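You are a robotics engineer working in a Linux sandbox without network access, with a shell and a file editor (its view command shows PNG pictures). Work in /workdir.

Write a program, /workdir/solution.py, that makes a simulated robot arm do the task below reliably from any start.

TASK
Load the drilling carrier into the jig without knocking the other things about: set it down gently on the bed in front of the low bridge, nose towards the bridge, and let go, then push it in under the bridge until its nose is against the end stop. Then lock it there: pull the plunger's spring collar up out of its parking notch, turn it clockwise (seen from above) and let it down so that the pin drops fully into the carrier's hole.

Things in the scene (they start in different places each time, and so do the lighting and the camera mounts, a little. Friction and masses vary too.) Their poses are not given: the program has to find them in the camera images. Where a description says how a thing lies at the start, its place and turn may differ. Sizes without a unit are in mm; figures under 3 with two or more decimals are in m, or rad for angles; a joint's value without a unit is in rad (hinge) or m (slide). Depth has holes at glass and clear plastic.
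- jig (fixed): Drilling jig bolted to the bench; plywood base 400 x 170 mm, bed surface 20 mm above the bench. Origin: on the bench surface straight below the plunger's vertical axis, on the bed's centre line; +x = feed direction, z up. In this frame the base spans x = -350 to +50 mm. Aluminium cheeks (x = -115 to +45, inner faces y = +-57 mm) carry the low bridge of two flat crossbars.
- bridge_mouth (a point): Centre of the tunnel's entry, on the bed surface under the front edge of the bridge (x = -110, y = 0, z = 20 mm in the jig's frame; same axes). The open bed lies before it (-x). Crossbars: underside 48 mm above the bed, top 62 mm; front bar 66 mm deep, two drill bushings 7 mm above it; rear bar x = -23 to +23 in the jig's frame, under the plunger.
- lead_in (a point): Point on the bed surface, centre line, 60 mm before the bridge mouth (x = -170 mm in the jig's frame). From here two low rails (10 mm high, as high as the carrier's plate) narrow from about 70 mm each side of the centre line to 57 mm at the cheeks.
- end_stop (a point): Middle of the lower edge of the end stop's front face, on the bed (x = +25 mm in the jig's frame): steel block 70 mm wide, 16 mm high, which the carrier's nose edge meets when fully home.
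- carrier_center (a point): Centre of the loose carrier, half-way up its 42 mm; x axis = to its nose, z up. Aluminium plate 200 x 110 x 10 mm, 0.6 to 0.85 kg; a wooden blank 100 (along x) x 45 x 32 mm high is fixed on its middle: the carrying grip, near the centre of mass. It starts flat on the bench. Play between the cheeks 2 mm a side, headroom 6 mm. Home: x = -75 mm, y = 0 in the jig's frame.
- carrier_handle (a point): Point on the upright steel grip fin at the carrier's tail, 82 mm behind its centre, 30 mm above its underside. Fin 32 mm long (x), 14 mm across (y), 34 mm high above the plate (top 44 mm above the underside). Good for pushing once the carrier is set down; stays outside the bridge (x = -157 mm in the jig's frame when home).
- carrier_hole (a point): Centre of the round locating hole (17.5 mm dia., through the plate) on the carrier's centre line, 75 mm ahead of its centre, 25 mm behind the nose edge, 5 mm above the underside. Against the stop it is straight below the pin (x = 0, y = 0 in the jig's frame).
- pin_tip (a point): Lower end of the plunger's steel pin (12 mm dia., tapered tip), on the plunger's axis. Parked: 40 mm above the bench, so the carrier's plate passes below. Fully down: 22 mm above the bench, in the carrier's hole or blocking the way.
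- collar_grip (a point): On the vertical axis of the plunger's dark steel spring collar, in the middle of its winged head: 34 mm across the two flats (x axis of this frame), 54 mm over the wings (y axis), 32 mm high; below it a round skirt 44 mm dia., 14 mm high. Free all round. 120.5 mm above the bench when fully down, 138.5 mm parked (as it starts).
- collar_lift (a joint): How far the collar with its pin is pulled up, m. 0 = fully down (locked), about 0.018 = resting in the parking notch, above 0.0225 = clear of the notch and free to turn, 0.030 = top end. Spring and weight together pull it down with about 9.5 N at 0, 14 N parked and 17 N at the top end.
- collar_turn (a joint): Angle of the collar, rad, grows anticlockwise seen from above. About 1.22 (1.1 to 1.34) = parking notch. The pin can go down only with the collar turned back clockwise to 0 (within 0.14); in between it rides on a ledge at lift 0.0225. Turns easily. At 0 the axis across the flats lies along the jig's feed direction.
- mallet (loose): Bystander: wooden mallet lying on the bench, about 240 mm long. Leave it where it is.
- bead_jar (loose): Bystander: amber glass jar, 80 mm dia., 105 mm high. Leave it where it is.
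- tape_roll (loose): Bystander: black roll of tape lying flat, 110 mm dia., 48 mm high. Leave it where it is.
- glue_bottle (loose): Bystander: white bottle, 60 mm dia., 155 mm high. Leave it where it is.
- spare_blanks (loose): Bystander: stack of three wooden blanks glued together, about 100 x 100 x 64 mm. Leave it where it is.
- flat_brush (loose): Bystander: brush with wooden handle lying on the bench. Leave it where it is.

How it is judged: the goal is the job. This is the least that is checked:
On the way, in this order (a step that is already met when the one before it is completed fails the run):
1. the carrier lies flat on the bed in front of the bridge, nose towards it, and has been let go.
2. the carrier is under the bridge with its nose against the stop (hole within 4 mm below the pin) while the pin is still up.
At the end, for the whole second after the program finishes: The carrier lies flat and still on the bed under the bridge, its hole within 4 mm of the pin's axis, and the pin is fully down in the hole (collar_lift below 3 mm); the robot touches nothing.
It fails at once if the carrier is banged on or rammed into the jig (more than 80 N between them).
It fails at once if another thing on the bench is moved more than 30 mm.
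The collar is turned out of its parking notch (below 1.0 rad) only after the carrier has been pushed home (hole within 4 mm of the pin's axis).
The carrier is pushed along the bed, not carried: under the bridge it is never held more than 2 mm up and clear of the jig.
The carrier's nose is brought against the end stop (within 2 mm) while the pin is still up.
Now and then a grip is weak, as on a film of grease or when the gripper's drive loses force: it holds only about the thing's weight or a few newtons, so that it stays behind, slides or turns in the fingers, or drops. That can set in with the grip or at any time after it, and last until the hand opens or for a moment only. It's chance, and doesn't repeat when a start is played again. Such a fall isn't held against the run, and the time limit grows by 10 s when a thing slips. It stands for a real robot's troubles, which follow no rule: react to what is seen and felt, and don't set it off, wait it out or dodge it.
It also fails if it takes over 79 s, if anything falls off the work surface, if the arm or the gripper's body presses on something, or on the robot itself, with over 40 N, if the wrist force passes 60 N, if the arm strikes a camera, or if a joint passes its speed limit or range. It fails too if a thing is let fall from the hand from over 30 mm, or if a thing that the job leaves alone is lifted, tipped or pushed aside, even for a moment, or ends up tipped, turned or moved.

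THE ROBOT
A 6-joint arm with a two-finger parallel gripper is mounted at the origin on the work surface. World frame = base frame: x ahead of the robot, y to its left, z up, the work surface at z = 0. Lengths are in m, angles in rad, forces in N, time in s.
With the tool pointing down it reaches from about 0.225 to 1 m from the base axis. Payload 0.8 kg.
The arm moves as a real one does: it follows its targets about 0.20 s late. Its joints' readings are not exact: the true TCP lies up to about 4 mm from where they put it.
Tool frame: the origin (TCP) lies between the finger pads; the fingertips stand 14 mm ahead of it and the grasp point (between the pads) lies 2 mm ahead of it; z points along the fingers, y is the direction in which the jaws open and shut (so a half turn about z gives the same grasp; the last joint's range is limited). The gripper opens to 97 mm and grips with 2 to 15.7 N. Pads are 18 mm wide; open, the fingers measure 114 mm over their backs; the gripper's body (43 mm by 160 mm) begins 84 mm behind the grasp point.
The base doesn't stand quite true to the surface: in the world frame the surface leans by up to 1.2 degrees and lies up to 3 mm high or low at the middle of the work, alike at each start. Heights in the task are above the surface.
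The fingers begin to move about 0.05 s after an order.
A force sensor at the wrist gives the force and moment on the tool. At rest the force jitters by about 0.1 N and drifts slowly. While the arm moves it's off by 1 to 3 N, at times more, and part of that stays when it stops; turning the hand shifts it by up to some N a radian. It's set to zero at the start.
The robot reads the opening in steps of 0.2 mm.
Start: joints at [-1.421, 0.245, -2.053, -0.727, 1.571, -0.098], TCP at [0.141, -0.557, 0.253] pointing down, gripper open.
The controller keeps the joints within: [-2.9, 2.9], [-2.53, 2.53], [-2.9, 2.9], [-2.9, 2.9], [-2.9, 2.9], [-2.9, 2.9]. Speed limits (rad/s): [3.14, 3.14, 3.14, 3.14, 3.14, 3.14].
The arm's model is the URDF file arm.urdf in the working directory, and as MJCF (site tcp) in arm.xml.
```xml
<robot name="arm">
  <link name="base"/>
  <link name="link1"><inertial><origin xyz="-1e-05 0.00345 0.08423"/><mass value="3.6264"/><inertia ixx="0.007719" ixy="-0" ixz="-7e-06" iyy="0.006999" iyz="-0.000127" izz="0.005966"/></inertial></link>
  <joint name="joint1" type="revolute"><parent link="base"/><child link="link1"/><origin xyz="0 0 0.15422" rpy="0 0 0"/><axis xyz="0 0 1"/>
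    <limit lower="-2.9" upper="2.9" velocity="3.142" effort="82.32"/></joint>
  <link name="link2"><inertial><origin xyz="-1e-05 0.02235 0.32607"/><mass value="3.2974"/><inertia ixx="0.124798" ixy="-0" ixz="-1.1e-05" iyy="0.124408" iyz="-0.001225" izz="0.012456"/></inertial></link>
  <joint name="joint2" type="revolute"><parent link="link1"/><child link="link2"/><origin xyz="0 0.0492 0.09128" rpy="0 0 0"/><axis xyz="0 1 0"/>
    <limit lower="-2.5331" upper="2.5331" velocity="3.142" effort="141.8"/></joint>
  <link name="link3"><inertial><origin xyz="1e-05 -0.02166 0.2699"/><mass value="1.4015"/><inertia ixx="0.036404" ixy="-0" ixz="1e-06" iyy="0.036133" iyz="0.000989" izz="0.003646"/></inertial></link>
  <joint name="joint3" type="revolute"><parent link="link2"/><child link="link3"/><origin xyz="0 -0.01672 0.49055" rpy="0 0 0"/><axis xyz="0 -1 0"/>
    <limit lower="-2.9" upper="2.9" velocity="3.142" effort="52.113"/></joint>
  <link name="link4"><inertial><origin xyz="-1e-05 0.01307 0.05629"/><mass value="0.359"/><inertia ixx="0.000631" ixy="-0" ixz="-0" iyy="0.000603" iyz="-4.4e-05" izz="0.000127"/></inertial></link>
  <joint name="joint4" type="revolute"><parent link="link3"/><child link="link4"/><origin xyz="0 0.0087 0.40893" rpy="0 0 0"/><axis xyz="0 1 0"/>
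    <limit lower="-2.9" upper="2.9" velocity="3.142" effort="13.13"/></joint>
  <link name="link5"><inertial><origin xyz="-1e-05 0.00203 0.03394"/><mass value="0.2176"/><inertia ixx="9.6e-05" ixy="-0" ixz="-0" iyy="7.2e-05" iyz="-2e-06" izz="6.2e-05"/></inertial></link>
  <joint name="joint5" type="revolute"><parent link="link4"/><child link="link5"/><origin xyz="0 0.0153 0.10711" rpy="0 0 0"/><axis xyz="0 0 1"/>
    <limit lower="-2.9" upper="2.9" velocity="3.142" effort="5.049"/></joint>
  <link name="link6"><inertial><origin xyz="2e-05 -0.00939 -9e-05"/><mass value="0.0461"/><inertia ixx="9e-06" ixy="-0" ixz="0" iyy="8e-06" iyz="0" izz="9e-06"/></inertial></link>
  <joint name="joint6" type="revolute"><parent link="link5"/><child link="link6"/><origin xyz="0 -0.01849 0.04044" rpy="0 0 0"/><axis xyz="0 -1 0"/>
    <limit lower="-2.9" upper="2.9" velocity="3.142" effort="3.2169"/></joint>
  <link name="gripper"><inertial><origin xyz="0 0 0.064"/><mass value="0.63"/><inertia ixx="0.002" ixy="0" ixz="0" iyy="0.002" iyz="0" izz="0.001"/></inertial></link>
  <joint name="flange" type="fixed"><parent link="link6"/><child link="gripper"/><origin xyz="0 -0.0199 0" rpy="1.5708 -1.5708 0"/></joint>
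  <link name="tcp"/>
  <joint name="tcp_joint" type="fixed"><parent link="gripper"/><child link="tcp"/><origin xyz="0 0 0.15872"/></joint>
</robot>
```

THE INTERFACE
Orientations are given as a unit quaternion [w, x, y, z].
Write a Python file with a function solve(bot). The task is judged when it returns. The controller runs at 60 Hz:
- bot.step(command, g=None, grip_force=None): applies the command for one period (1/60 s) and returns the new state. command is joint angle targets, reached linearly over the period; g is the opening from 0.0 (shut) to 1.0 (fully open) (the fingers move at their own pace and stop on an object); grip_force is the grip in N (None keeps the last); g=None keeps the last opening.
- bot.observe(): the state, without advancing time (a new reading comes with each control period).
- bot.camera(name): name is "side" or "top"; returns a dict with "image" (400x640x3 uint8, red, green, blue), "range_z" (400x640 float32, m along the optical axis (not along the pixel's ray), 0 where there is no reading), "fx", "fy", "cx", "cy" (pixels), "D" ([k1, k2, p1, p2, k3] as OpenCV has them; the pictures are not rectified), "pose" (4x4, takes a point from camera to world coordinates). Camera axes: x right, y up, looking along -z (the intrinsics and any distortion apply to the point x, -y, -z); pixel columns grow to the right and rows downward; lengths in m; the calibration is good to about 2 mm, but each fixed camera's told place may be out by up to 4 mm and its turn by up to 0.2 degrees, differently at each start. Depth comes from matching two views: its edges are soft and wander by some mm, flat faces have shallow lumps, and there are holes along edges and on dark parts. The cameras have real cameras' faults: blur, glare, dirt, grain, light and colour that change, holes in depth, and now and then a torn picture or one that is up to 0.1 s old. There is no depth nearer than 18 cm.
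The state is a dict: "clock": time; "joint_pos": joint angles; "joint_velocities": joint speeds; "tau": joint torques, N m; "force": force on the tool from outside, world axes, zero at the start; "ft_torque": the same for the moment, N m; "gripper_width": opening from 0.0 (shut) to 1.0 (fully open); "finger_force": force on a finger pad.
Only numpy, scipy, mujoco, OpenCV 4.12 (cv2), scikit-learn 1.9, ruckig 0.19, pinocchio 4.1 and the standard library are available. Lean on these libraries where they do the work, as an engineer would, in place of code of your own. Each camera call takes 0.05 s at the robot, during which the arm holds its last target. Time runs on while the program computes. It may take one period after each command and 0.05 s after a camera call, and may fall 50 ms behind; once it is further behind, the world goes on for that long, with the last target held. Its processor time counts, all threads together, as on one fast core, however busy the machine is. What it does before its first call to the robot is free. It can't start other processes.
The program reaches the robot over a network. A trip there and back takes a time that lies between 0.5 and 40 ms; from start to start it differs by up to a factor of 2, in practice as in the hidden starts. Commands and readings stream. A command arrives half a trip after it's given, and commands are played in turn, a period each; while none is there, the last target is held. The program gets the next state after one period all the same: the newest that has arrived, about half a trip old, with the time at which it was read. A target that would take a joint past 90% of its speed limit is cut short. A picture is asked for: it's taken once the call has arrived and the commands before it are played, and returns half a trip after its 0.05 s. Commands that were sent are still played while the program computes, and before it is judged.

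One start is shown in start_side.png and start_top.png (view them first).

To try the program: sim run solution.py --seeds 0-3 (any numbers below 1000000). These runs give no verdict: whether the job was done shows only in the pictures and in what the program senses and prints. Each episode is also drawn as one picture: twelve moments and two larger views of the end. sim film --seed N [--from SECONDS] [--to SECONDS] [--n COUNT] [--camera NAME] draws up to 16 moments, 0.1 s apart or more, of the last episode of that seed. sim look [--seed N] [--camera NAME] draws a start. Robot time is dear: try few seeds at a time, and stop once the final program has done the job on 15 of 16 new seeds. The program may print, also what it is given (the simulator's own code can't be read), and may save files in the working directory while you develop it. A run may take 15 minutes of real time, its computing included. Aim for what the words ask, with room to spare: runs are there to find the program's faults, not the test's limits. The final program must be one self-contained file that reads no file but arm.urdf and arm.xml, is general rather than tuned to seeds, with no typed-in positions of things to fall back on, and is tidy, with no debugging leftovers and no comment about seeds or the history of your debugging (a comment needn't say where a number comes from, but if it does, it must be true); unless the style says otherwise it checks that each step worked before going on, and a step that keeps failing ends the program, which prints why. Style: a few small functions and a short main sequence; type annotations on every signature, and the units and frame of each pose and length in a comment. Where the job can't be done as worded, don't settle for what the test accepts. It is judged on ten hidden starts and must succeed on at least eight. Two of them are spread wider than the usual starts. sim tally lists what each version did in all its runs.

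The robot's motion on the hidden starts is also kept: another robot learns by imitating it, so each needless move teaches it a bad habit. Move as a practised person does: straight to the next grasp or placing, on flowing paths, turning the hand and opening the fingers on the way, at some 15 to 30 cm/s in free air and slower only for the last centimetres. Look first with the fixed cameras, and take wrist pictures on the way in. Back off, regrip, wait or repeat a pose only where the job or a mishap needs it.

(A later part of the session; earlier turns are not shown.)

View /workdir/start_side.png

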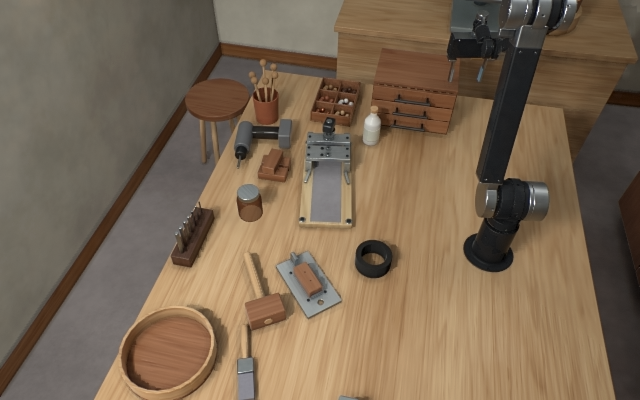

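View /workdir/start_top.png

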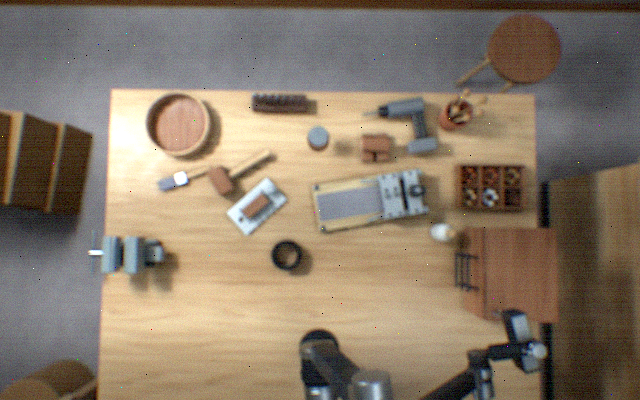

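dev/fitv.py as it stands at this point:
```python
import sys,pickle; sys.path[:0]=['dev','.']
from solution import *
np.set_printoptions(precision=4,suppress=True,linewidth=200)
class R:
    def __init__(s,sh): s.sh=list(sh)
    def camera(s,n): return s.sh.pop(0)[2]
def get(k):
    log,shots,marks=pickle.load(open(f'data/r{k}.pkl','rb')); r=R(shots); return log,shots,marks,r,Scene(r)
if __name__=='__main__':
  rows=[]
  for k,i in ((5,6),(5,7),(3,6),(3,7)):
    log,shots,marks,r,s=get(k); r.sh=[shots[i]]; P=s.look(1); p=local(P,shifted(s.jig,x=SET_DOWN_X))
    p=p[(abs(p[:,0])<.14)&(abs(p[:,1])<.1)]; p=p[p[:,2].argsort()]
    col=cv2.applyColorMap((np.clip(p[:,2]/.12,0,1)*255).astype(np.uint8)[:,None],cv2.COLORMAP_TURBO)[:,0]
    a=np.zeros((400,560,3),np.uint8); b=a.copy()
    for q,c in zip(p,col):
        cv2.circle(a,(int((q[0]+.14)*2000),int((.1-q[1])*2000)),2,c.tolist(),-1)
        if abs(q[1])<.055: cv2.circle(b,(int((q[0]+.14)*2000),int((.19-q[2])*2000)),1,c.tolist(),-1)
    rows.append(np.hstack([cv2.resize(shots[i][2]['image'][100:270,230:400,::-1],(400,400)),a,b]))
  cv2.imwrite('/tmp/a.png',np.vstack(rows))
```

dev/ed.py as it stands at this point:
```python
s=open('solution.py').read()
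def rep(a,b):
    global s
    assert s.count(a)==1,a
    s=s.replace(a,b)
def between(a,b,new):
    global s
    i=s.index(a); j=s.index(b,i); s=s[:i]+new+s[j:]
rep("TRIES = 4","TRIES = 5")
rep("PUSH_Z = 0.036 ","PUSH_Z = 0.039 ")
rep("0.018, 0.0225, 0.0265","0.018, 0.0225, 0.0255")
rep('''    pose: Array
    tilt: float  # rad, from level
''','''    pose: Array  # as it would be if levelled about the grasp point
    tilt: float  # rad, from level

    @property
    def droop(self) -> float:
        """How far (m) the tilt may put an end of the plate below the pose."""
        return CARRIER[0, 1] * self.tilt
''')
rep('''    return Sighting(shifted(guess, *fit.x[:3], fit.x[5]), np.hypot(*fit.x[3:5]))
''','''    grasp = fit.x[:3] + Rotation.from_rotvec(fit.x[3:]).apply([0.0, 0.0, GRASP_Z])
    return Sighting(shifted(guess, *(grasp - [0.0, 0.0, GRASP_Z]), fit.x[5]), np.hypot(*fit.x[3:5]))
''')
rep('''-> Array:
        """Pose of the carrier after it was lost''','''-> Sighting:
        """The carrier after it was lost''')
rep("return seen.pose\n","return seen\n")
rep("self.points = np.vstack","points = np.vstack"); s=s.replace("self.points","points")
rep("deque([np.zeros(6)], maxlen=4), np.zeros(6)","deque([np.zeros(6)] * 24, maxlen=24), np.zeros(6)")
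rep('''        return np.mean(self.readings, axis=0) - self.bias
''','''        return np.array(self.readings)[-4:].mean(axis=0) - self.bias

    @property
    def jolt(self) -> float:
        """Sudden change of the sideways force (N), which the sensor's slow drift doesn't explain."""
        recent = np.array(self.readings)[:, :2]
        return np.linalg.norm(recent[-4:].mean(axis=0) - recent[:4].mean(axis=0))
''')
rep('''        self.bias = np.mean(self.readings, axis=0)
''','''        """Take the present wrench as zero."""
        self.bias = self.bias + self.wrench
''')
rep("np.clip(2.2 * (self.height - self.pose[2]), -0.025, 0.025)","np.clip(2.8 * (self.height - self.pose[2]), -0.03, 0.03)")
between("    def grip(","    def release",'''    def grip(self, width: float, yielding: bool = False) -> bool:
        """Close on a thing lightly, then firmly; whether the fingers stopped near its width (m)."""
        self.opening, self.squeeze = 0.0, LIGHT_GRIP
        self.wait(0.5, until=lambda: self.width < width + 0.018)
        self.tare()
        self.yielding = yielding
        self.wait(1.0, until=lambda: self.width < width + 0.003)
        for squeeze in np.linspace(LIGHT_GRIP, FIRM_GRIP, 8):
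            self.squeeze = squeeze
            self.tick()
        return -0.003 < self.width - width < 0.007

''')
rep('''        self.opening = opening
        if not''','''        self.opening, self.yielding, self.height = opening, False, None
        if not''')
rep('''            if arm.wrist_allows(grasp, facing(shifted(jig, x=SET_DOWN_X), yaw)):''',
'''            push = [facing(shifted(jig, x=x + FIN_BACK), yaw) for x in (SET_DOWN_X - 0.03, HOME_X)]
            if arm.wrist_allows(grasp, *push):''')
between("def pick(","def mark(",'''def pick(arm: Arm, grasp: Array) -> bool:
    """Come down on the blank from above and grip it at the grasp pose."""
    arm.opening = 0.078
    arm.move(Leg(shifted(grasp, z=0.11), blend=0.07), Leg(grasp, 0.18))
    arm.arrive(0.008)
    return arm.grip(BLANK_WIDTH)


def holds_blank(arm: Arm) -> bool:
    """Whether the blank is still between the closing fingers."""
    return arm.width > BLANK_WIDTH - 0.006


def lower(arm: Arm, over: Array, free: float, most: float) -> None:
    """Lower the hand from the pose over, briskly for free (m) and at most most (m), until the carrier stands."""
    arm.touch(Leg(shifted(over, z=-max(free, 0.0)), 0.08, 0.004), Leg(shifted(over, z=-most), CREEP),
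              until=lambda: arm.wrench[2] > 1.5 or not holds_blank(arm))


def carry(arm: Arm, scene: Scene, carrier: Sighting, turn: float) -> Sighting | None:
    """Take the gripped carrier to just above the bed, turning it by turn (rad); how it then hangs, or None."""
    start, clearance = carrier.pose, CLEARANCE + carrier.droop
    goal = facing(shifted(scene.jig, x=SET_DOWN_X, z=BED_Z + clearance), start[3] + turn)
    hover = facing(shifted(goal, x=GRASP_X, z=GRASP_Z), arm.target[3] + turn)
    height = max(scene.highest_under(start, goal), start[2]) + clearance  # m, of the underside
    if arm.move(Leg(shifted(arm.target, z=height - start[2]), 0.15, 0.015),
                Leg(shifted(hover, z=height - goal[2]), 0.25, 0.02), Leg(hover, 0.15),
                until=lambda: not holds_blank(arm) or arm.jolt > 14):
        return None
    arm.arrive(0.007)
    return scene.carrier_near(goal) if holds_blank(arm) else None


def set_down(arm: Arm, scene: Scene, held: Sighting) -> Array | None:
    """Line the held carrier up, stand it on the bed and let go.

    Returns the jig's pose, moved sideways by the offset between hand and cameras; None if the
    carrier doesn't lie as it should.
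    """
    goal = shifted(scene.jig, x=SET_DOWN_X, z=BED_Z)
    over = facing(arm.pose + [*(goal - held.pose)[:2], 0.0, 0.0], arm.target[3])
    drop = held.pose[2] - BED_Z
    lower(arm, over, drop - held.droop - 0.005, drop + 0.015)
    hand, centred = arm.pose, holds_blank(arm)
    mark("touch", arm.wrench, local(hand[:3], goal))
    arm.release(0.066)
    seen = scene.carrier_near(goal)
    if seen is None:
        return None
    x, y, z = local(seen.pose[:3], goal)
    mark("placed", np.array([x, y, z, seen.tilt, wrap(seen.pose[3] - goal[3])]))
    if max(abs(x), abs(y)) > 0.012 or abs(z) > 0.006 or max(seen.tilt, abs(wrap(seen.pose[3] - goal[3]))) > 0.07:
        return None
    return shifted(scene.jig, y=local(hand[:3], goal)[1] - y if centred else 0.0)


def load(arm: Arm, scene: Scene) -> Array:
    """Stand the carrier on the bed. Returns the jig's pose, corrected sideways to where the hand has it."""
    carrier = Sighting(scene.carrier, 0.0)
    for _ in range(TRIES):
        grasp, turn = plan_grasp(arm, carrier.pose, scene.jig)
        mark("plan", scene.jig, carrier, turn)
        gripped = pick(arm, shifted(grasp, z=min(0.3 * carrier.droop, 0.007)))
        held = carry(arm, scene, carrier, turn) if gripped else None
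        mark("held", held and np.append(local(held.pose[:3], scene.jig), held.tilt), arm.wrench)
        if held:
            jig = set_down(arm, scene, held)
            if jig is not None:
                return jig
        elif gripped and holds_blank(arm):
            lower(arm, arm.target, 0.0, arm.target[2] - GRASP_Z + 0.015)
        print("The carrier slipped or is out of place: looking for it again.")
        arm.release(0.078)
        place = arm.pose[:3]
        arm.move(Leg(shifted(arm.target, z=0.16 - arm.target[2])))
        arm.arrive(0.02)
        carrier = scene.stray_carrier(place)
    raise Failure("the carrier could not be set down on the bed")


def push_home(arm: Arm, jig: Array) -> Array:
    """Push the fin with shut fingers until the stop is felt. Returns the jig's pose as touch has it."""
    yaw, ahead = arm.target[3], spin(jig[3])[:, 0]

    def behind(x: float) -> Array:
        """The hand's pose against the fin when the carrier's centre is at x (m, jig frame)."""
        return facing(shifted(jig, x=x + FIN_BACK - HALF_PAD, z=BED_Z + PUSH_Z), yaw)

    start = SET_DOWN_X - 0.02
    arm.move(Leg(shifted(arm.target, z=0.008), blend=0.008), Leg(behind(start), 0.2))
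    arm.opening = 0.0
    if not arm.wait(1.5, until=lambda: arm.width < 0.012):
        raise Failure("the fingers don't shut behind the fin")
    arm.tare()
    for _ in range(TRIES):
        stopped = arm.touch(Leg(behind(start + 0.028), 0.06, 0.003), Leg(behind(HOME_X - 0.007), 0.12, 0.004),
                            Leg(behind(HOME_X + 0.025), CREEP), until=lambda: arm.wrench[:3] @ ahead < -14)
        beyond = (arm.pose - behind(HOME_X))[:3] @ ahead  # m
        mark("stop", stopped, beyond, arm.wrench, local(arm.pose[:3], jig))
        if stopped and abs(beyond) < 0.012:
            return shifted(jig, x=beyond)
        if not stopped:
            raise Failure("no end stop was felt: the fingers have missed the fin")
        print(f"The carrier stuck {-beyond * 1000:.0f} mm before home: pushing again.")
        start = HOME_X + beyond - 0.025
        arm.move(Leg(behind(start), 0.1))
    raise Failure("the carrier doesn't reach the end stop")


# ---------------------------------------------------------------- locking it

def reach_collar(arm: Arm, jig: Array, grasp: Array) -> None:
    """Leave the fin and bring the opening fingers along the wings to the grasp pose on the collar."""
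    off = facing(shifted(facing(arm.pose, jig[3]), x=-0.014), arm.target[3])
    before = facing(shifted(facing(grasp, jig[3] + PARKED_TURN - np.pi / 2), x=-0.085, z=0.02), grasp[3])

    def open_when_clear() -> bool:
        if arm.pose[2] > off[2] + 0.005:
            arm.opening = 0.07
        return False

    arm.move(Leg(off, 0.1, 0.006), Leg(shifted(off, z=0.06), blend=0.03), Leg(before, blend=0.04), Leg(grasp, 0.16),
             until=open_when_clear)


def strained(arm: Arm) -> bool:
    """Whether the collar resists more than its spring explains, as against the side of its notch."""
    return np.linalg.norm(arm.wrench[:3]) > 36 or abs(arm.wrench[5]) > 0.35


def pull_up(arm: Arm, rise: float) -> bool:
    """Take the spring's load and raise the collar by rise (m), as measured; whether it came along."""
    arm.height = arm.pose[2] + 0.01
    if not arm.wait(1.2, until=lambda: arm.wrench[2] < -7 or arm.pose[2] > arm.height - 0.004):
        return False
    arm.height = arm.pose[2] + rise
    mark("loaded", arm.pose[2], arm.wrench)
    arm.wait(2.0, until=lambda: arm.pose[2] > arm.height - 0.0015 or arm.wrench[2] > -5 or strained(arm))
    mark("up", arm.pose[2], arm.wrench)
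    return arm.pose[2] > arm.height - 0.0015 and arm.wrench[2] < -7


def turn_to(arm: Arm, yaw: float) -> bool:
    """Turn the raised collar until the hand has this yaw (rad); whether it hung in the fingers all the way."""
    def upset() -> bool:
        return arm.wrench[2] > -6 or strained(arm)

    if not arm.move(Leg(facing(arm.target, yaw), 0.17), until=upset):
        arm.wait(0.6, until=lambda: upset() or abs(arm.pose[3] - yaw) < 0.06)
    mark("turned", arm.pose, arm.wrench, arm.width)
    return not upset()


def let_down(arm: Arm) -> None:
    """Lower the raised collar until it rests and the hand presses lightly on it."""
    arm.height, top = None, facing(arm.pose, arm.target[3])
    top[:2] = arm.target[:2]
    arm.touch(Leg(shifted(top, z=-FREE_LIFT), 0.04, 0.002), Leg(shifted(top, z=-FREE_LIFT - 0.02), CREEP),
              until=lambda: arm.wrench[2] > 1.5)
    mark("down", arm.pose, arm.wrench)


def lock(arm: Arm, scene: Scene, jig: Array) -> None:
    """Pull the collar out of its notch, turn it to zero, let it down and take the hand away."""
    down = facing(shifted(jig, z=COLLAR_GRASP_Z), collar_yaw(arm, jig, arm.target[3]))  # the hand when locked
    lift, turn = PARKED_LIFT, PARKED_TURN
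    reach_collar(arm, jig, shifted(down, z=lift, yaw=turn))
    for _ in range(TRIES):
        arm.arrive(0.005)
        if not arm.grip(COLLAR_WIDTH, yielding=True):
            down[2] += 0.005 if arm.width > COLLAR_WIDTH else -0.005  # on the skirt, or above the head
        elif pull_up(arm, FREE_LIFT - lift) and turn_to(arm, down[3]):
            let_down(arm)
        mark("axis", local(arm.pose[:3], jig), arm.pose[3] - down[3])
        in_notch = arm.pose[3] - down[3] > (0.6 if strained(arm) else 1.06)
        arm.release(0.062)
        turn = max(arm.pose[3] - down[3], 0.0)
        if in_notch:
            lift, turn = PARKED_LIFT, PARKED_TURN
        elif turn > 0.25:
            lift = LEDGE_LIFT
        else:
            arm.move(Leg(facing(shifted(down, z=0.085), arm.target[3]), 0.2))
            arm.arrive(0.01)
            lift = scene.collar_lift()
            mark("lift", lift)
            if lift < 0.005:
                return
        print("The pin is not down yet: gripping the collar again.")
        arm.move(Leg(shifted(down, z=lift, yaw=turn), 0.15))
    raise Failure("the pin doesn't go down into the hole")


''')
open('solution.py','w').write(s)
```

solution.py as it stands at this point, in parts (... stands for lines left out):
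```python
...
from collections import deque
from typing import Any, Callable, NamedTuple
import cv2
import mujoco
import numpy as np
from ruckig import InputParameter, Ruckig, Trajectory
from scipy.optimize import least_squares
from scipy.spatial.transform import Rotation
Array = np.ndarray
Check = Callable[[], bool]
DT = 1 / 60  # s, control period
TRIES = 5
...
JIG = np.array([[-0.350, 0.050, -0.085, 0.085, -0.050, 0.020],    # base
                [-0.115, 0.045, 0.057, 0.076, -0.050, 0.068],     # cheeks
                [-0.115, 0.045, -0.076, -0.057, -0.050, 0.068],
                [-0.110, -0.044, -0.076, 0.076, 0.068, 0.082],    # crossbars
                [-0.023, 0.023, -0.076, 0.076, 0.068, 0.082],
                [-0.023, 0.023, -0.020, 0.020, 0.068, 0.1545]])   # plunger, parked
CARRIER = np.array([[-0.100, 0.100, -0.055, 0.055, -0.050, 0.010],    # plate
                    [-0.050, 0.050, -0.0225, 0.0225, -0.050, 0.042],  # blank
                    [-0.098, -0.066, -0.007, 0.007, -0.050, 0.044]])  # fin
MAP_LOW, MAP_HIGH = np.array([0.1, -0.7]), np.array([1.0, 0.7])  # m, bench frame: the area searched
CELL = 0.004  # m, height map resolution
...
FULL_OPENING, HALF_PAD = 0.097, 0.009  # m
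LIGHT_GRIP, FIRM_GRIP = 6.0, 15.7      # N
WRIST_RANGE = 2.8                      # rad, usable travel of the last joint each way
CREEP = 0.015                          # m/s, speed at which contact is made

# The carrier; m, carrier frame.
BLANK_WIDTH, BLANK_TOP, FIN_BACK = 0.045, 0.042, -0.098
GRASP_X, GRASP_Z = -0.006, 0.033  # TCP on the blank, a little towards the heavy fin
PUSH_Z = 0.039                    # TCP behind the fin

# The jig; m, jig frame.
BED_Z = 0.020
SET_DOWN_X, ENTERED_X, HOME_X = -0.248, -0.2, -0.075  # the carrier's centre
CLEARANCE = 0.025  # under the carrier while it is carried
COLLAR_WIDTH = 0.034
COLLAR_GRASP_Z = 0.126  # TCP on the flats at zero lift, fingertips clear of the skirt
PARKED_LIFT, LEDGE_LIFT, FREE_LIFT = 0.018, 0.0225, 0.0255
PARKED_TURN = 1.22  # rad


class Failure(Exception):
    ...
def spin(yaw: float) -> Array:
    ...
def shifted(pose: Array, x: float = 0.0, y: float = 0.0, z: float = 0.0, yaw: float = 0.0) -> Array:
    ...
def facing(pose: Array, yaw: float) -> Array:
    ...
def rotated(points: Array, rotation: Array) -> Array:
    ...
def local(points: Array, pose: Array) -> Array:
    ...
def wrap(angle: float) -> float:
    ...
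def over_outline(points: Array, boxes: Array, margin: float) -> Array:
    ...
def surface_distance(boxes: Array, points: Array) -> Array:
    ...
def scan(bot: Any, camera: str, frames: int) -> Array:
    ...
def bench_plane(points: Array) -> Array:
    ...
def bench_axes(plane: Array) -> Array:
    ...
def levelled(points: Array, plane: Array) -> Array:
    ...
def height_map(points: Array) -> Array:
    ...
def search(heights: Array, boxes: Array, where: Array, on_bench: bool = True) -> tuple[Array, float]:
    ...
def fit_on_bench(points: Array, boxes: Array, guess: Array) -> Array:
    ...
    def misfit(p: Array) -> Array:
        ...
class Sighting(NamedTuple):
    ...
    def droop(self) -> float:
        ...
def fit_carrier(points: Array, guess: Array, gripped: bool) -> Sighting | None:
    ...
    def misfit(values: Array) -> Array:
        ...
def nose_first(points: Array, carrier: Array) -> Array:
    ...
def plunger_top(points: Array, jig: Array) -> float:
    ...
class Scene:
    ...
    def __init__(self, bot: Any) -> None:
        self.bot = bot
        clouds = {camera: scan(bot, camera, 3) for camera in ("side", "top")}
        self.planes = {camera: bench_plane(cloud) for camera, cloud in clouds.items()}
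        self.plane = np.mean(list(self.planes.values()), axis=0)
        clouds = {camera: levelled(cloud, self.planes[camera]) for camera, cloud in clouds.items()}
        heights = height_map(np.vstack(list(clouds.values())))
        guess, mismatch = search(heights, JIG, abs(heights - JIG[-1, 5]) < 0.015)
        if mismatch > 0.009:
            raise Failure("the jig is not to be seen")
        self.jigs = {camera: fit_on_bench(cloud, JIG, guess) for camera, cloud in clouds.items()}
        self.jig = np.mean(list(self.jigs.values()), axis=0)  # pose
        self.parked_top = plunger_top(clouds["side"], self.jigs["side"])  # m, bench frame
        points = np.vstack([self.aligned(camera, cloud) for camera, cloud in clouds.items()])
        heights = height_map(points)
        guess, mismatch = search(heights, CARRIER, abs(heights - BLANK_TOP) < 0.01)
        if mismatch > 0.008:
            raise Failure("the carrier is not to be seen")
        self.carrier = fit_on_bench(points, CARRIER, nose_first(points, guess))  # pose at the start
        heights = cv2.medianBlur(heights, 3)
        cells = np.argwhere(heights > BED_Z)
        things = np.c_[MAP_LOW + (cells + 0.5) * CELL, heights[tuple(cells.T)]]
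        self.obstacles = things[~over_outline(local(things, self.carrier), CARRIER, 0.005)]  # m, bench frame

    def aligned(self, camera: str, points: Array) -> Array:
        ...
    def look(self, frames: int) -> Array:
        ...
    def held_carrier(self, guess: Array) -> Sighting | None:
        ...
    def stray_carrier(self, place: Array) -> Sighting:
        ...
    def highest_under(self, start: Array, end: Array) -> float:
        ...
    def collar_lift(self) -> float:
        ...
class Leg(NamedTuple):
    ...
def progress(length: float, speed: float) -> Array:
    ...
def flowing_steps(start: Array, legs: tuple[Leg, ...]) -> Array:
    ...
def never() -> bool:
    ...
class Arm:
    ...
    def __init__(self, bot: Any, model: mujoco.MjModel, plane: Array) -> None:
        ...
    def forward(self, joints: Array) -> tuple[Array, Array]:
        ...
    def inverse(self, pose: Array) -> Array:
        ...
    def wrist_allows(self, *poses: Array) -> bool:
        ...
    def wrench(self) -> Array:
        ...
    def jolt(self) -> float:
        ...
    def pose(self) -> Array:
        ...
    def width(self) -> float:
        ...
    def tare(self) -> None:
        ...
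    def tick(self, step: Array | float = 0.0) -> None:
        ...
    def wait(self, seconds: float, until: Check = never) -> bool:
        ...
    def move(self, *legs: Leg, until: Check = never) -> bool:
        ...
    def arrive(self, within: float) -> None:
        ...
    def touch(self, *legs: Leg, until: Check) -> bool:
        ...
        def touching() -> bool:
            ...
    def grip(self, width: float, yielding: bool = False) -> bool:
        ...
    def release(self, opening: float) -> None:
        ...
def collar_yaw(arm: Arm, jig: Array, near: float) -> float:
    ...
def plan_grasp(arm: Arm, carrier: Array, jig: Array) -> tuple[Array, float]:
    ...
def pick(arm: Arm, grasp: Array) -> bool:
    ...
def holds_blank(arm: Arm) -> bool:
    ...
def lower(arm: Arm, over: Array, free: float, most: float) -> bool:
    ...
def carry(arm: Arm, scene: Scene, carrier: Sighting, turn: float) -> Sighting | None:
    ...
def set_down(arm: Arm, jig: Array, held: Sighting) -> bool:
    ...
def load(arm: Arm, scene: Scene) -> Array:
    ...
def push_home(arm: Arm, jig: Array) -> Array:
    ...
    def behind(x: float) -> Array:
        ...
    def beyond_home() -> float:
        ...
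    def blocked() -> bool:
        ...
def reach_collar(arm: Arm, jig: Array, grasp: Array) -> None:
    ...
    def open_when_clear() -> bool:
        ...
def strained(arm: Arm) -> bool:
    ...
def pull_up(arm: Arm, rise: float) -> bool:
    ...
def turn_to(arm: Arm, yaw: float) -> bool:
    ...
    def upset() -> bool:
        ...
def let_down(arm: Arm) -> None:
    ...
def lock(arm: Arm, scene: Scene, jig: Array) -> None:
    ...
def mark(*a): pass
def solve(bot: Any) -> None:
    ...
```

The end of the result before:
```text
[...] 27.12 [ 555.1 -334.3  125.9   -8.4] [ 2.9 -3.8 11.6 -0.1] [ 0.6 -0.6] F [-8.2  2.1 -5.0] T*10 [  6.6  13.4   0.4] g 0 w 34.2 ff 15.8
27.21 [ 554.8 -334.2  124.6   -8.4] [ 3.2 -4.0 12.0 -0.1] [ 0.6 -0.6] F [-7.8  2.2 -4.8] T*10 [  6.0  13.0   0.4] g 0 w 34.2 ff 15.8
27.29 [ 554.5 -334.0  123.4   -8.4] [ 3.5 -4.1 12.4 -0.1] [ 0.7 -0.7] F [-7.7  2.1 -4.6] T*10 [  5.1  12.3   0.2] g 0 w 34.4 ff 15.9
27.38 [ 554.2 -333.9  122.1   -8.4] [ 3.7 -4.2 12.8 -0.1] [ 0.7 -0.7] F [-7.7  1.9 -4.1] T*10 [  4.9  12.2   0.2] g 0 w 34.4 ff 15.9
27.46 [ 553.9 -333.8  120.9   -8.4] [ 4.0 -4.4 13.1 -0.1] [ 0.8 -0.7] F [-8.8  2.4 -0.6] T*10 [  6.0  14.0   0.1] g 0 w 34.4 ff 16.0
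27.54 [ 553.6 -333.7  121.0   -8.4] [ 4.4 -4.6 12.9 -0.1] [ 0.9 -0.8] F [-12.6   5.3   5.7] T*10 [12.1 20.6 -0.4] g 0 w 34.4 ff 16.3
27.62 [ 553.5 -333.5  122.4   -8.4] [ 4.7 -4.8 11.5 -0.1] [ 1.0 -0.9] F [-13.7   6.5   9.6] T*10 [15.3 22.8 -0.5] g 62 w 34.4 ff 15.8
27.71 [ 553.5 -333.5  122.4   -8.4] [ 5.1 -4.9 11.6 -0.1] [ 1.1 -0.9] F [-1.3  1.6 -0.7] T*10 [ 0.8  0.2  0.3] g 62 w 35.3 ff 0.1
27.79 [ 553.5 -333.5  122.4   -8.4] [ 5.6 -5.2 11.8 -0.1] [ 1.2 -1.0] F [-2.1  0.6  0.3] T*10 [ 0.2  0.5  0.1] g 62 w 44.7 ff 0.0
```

```bash
cd /workdir; cat > dev/ed4.py <<'E'
exec(open('dev/ed.py').read().split('rep("TRIES')[0])
rep('''        guess, mismatch = search(heights, JIG, abs(heights - JIG[-1, 5]) < 0.015)
''','''        guess, mismatch = search(heights, JIG - np.array([BAR_X, BAR_X, 0, 0, 0, 0]), abs(heights - BAR_TOP) < 0.01)
        guess = shifted(guess, x=-BAR_X)
''')
rep("BED_Z = 0.020\n","BED_Z = 0.020\nBAR_X, BAR_TOP = -0.077, 0.082  # middle of the front crossbar\n")
rep("> 36 or","> 42 or")
open('solution.py','w').write(s)
E
python dev/ed4.py; cat > dev/marg.py <<'E'
from fitv import *
import solution as S, glob
o=S.search
def sp(h,b,w,on_bench=True):
    g,m=o(h,b,w,on_bench); ij=np.indices(h.shape).T*CELL+MAP_LOW
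    far=np.hypot(*(ij-g[:2]).T)>0.06; print(f' best {m*1e3:.1f} other {o(h,b,w&far,on_bench)[1]*1e3:.1f} |',end=''); return g,m
S.search=sp
for k in range(1,len(glob.glob('data/r*'))):
    log,shots,marks,r,s=get(k)
    def nh(sh):
        r.sh=list(sh); p=local(s.look(len(sh)),s.jig); return int(((np.hypot(p[:,0],p[:,1])<.015)&(p[:,2]>.115)&(p[:,2]<.175)).sum())
    r.sh=shots[:3]; P=s.look(3); p=local(P,s.carrier); rs=[]
    for x in (.082,-.082):
        e=p[(abs(p[:,0]-x)<.016)&(abs(p[:,1])<.045)]; rs.append(np.percentile(e[abs(e[:,1])<.012,2],80)-np.median(e[:,2]))
    bl=[]
    for c in (shots[:3],shots[3:6]):
        hs=[cv2.erode((x[2]['range_z'][100:,200:480]==0).astype(np.uint8),np.ones((5,5))) for x in c]; bl.append(([int(h.sum()) for h in hs],int((hs[0]&hs[1]&hs[2]).sum())))
    print(k,'head pts',nh(shots[:3]),nh(shots[-3:]),round(s.parked_top,4),np.array(rs),bl)
E
OPENBLAS_NUM_THREADS=1 python dev/marg.py
```

```text
 best 5.5 other 8.3 | best 3.6 other 7.5 |1 head pts 36 33 0.1532 [0.0006 0.0283] [([313, 343, 376], 291), ([296, 180, 247], 37)]
 best 5.5 other 8.5 | best 3.9 other 7.7 |2 head pts 27 31 0.157 [-0.0005  0.026 ] [([320, 443, 310], 303), ([81, 125, 98], 23)]
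 best 5.3 other 8.4 | best 3.9 other 7.7 |3 head pts 38 43 0.1536 [-0.0001  0.0272] [([318, 327, 324], 298), ([242, 405, 221], 42)]
 best 5.1 other 8.3 | best 3.8 other 7.7 |4 head pts 37 37 0.1525 [0.0005 0.0282] [([353, 342, 346], 327), ([100, 69, 32], 20)]
 best 5.8 other 8.5 | best 4.2 other 8.0 |5 head pts 39 38 0.1559 [0.001  0.0283] [([324, 277, 276], 268), ([464, 83, 266], 34)]
 best 4.7 other 8.2 | best 4.2 other 7.9 |6 head pts 33 41 0.152 [0.0004 0.0282] [([388, 365, 383], 340), ([205, 201, 660], 34)]
 best 5.4 other 8.5 | best 4.0 other 7.6 |7 head pts 24 22 0.1537 [-0.0001  0.0282] [([353, 345, 394], 330), ([368, 186, 321], 68)]
 best 5.5 other 8.6 | best 4.2 other 7.9 |8 head pts 34 38 0.1539 [0.0007 0.0297] [([309, 321, 316], 293), ([221, 442, 303], 78)]
```

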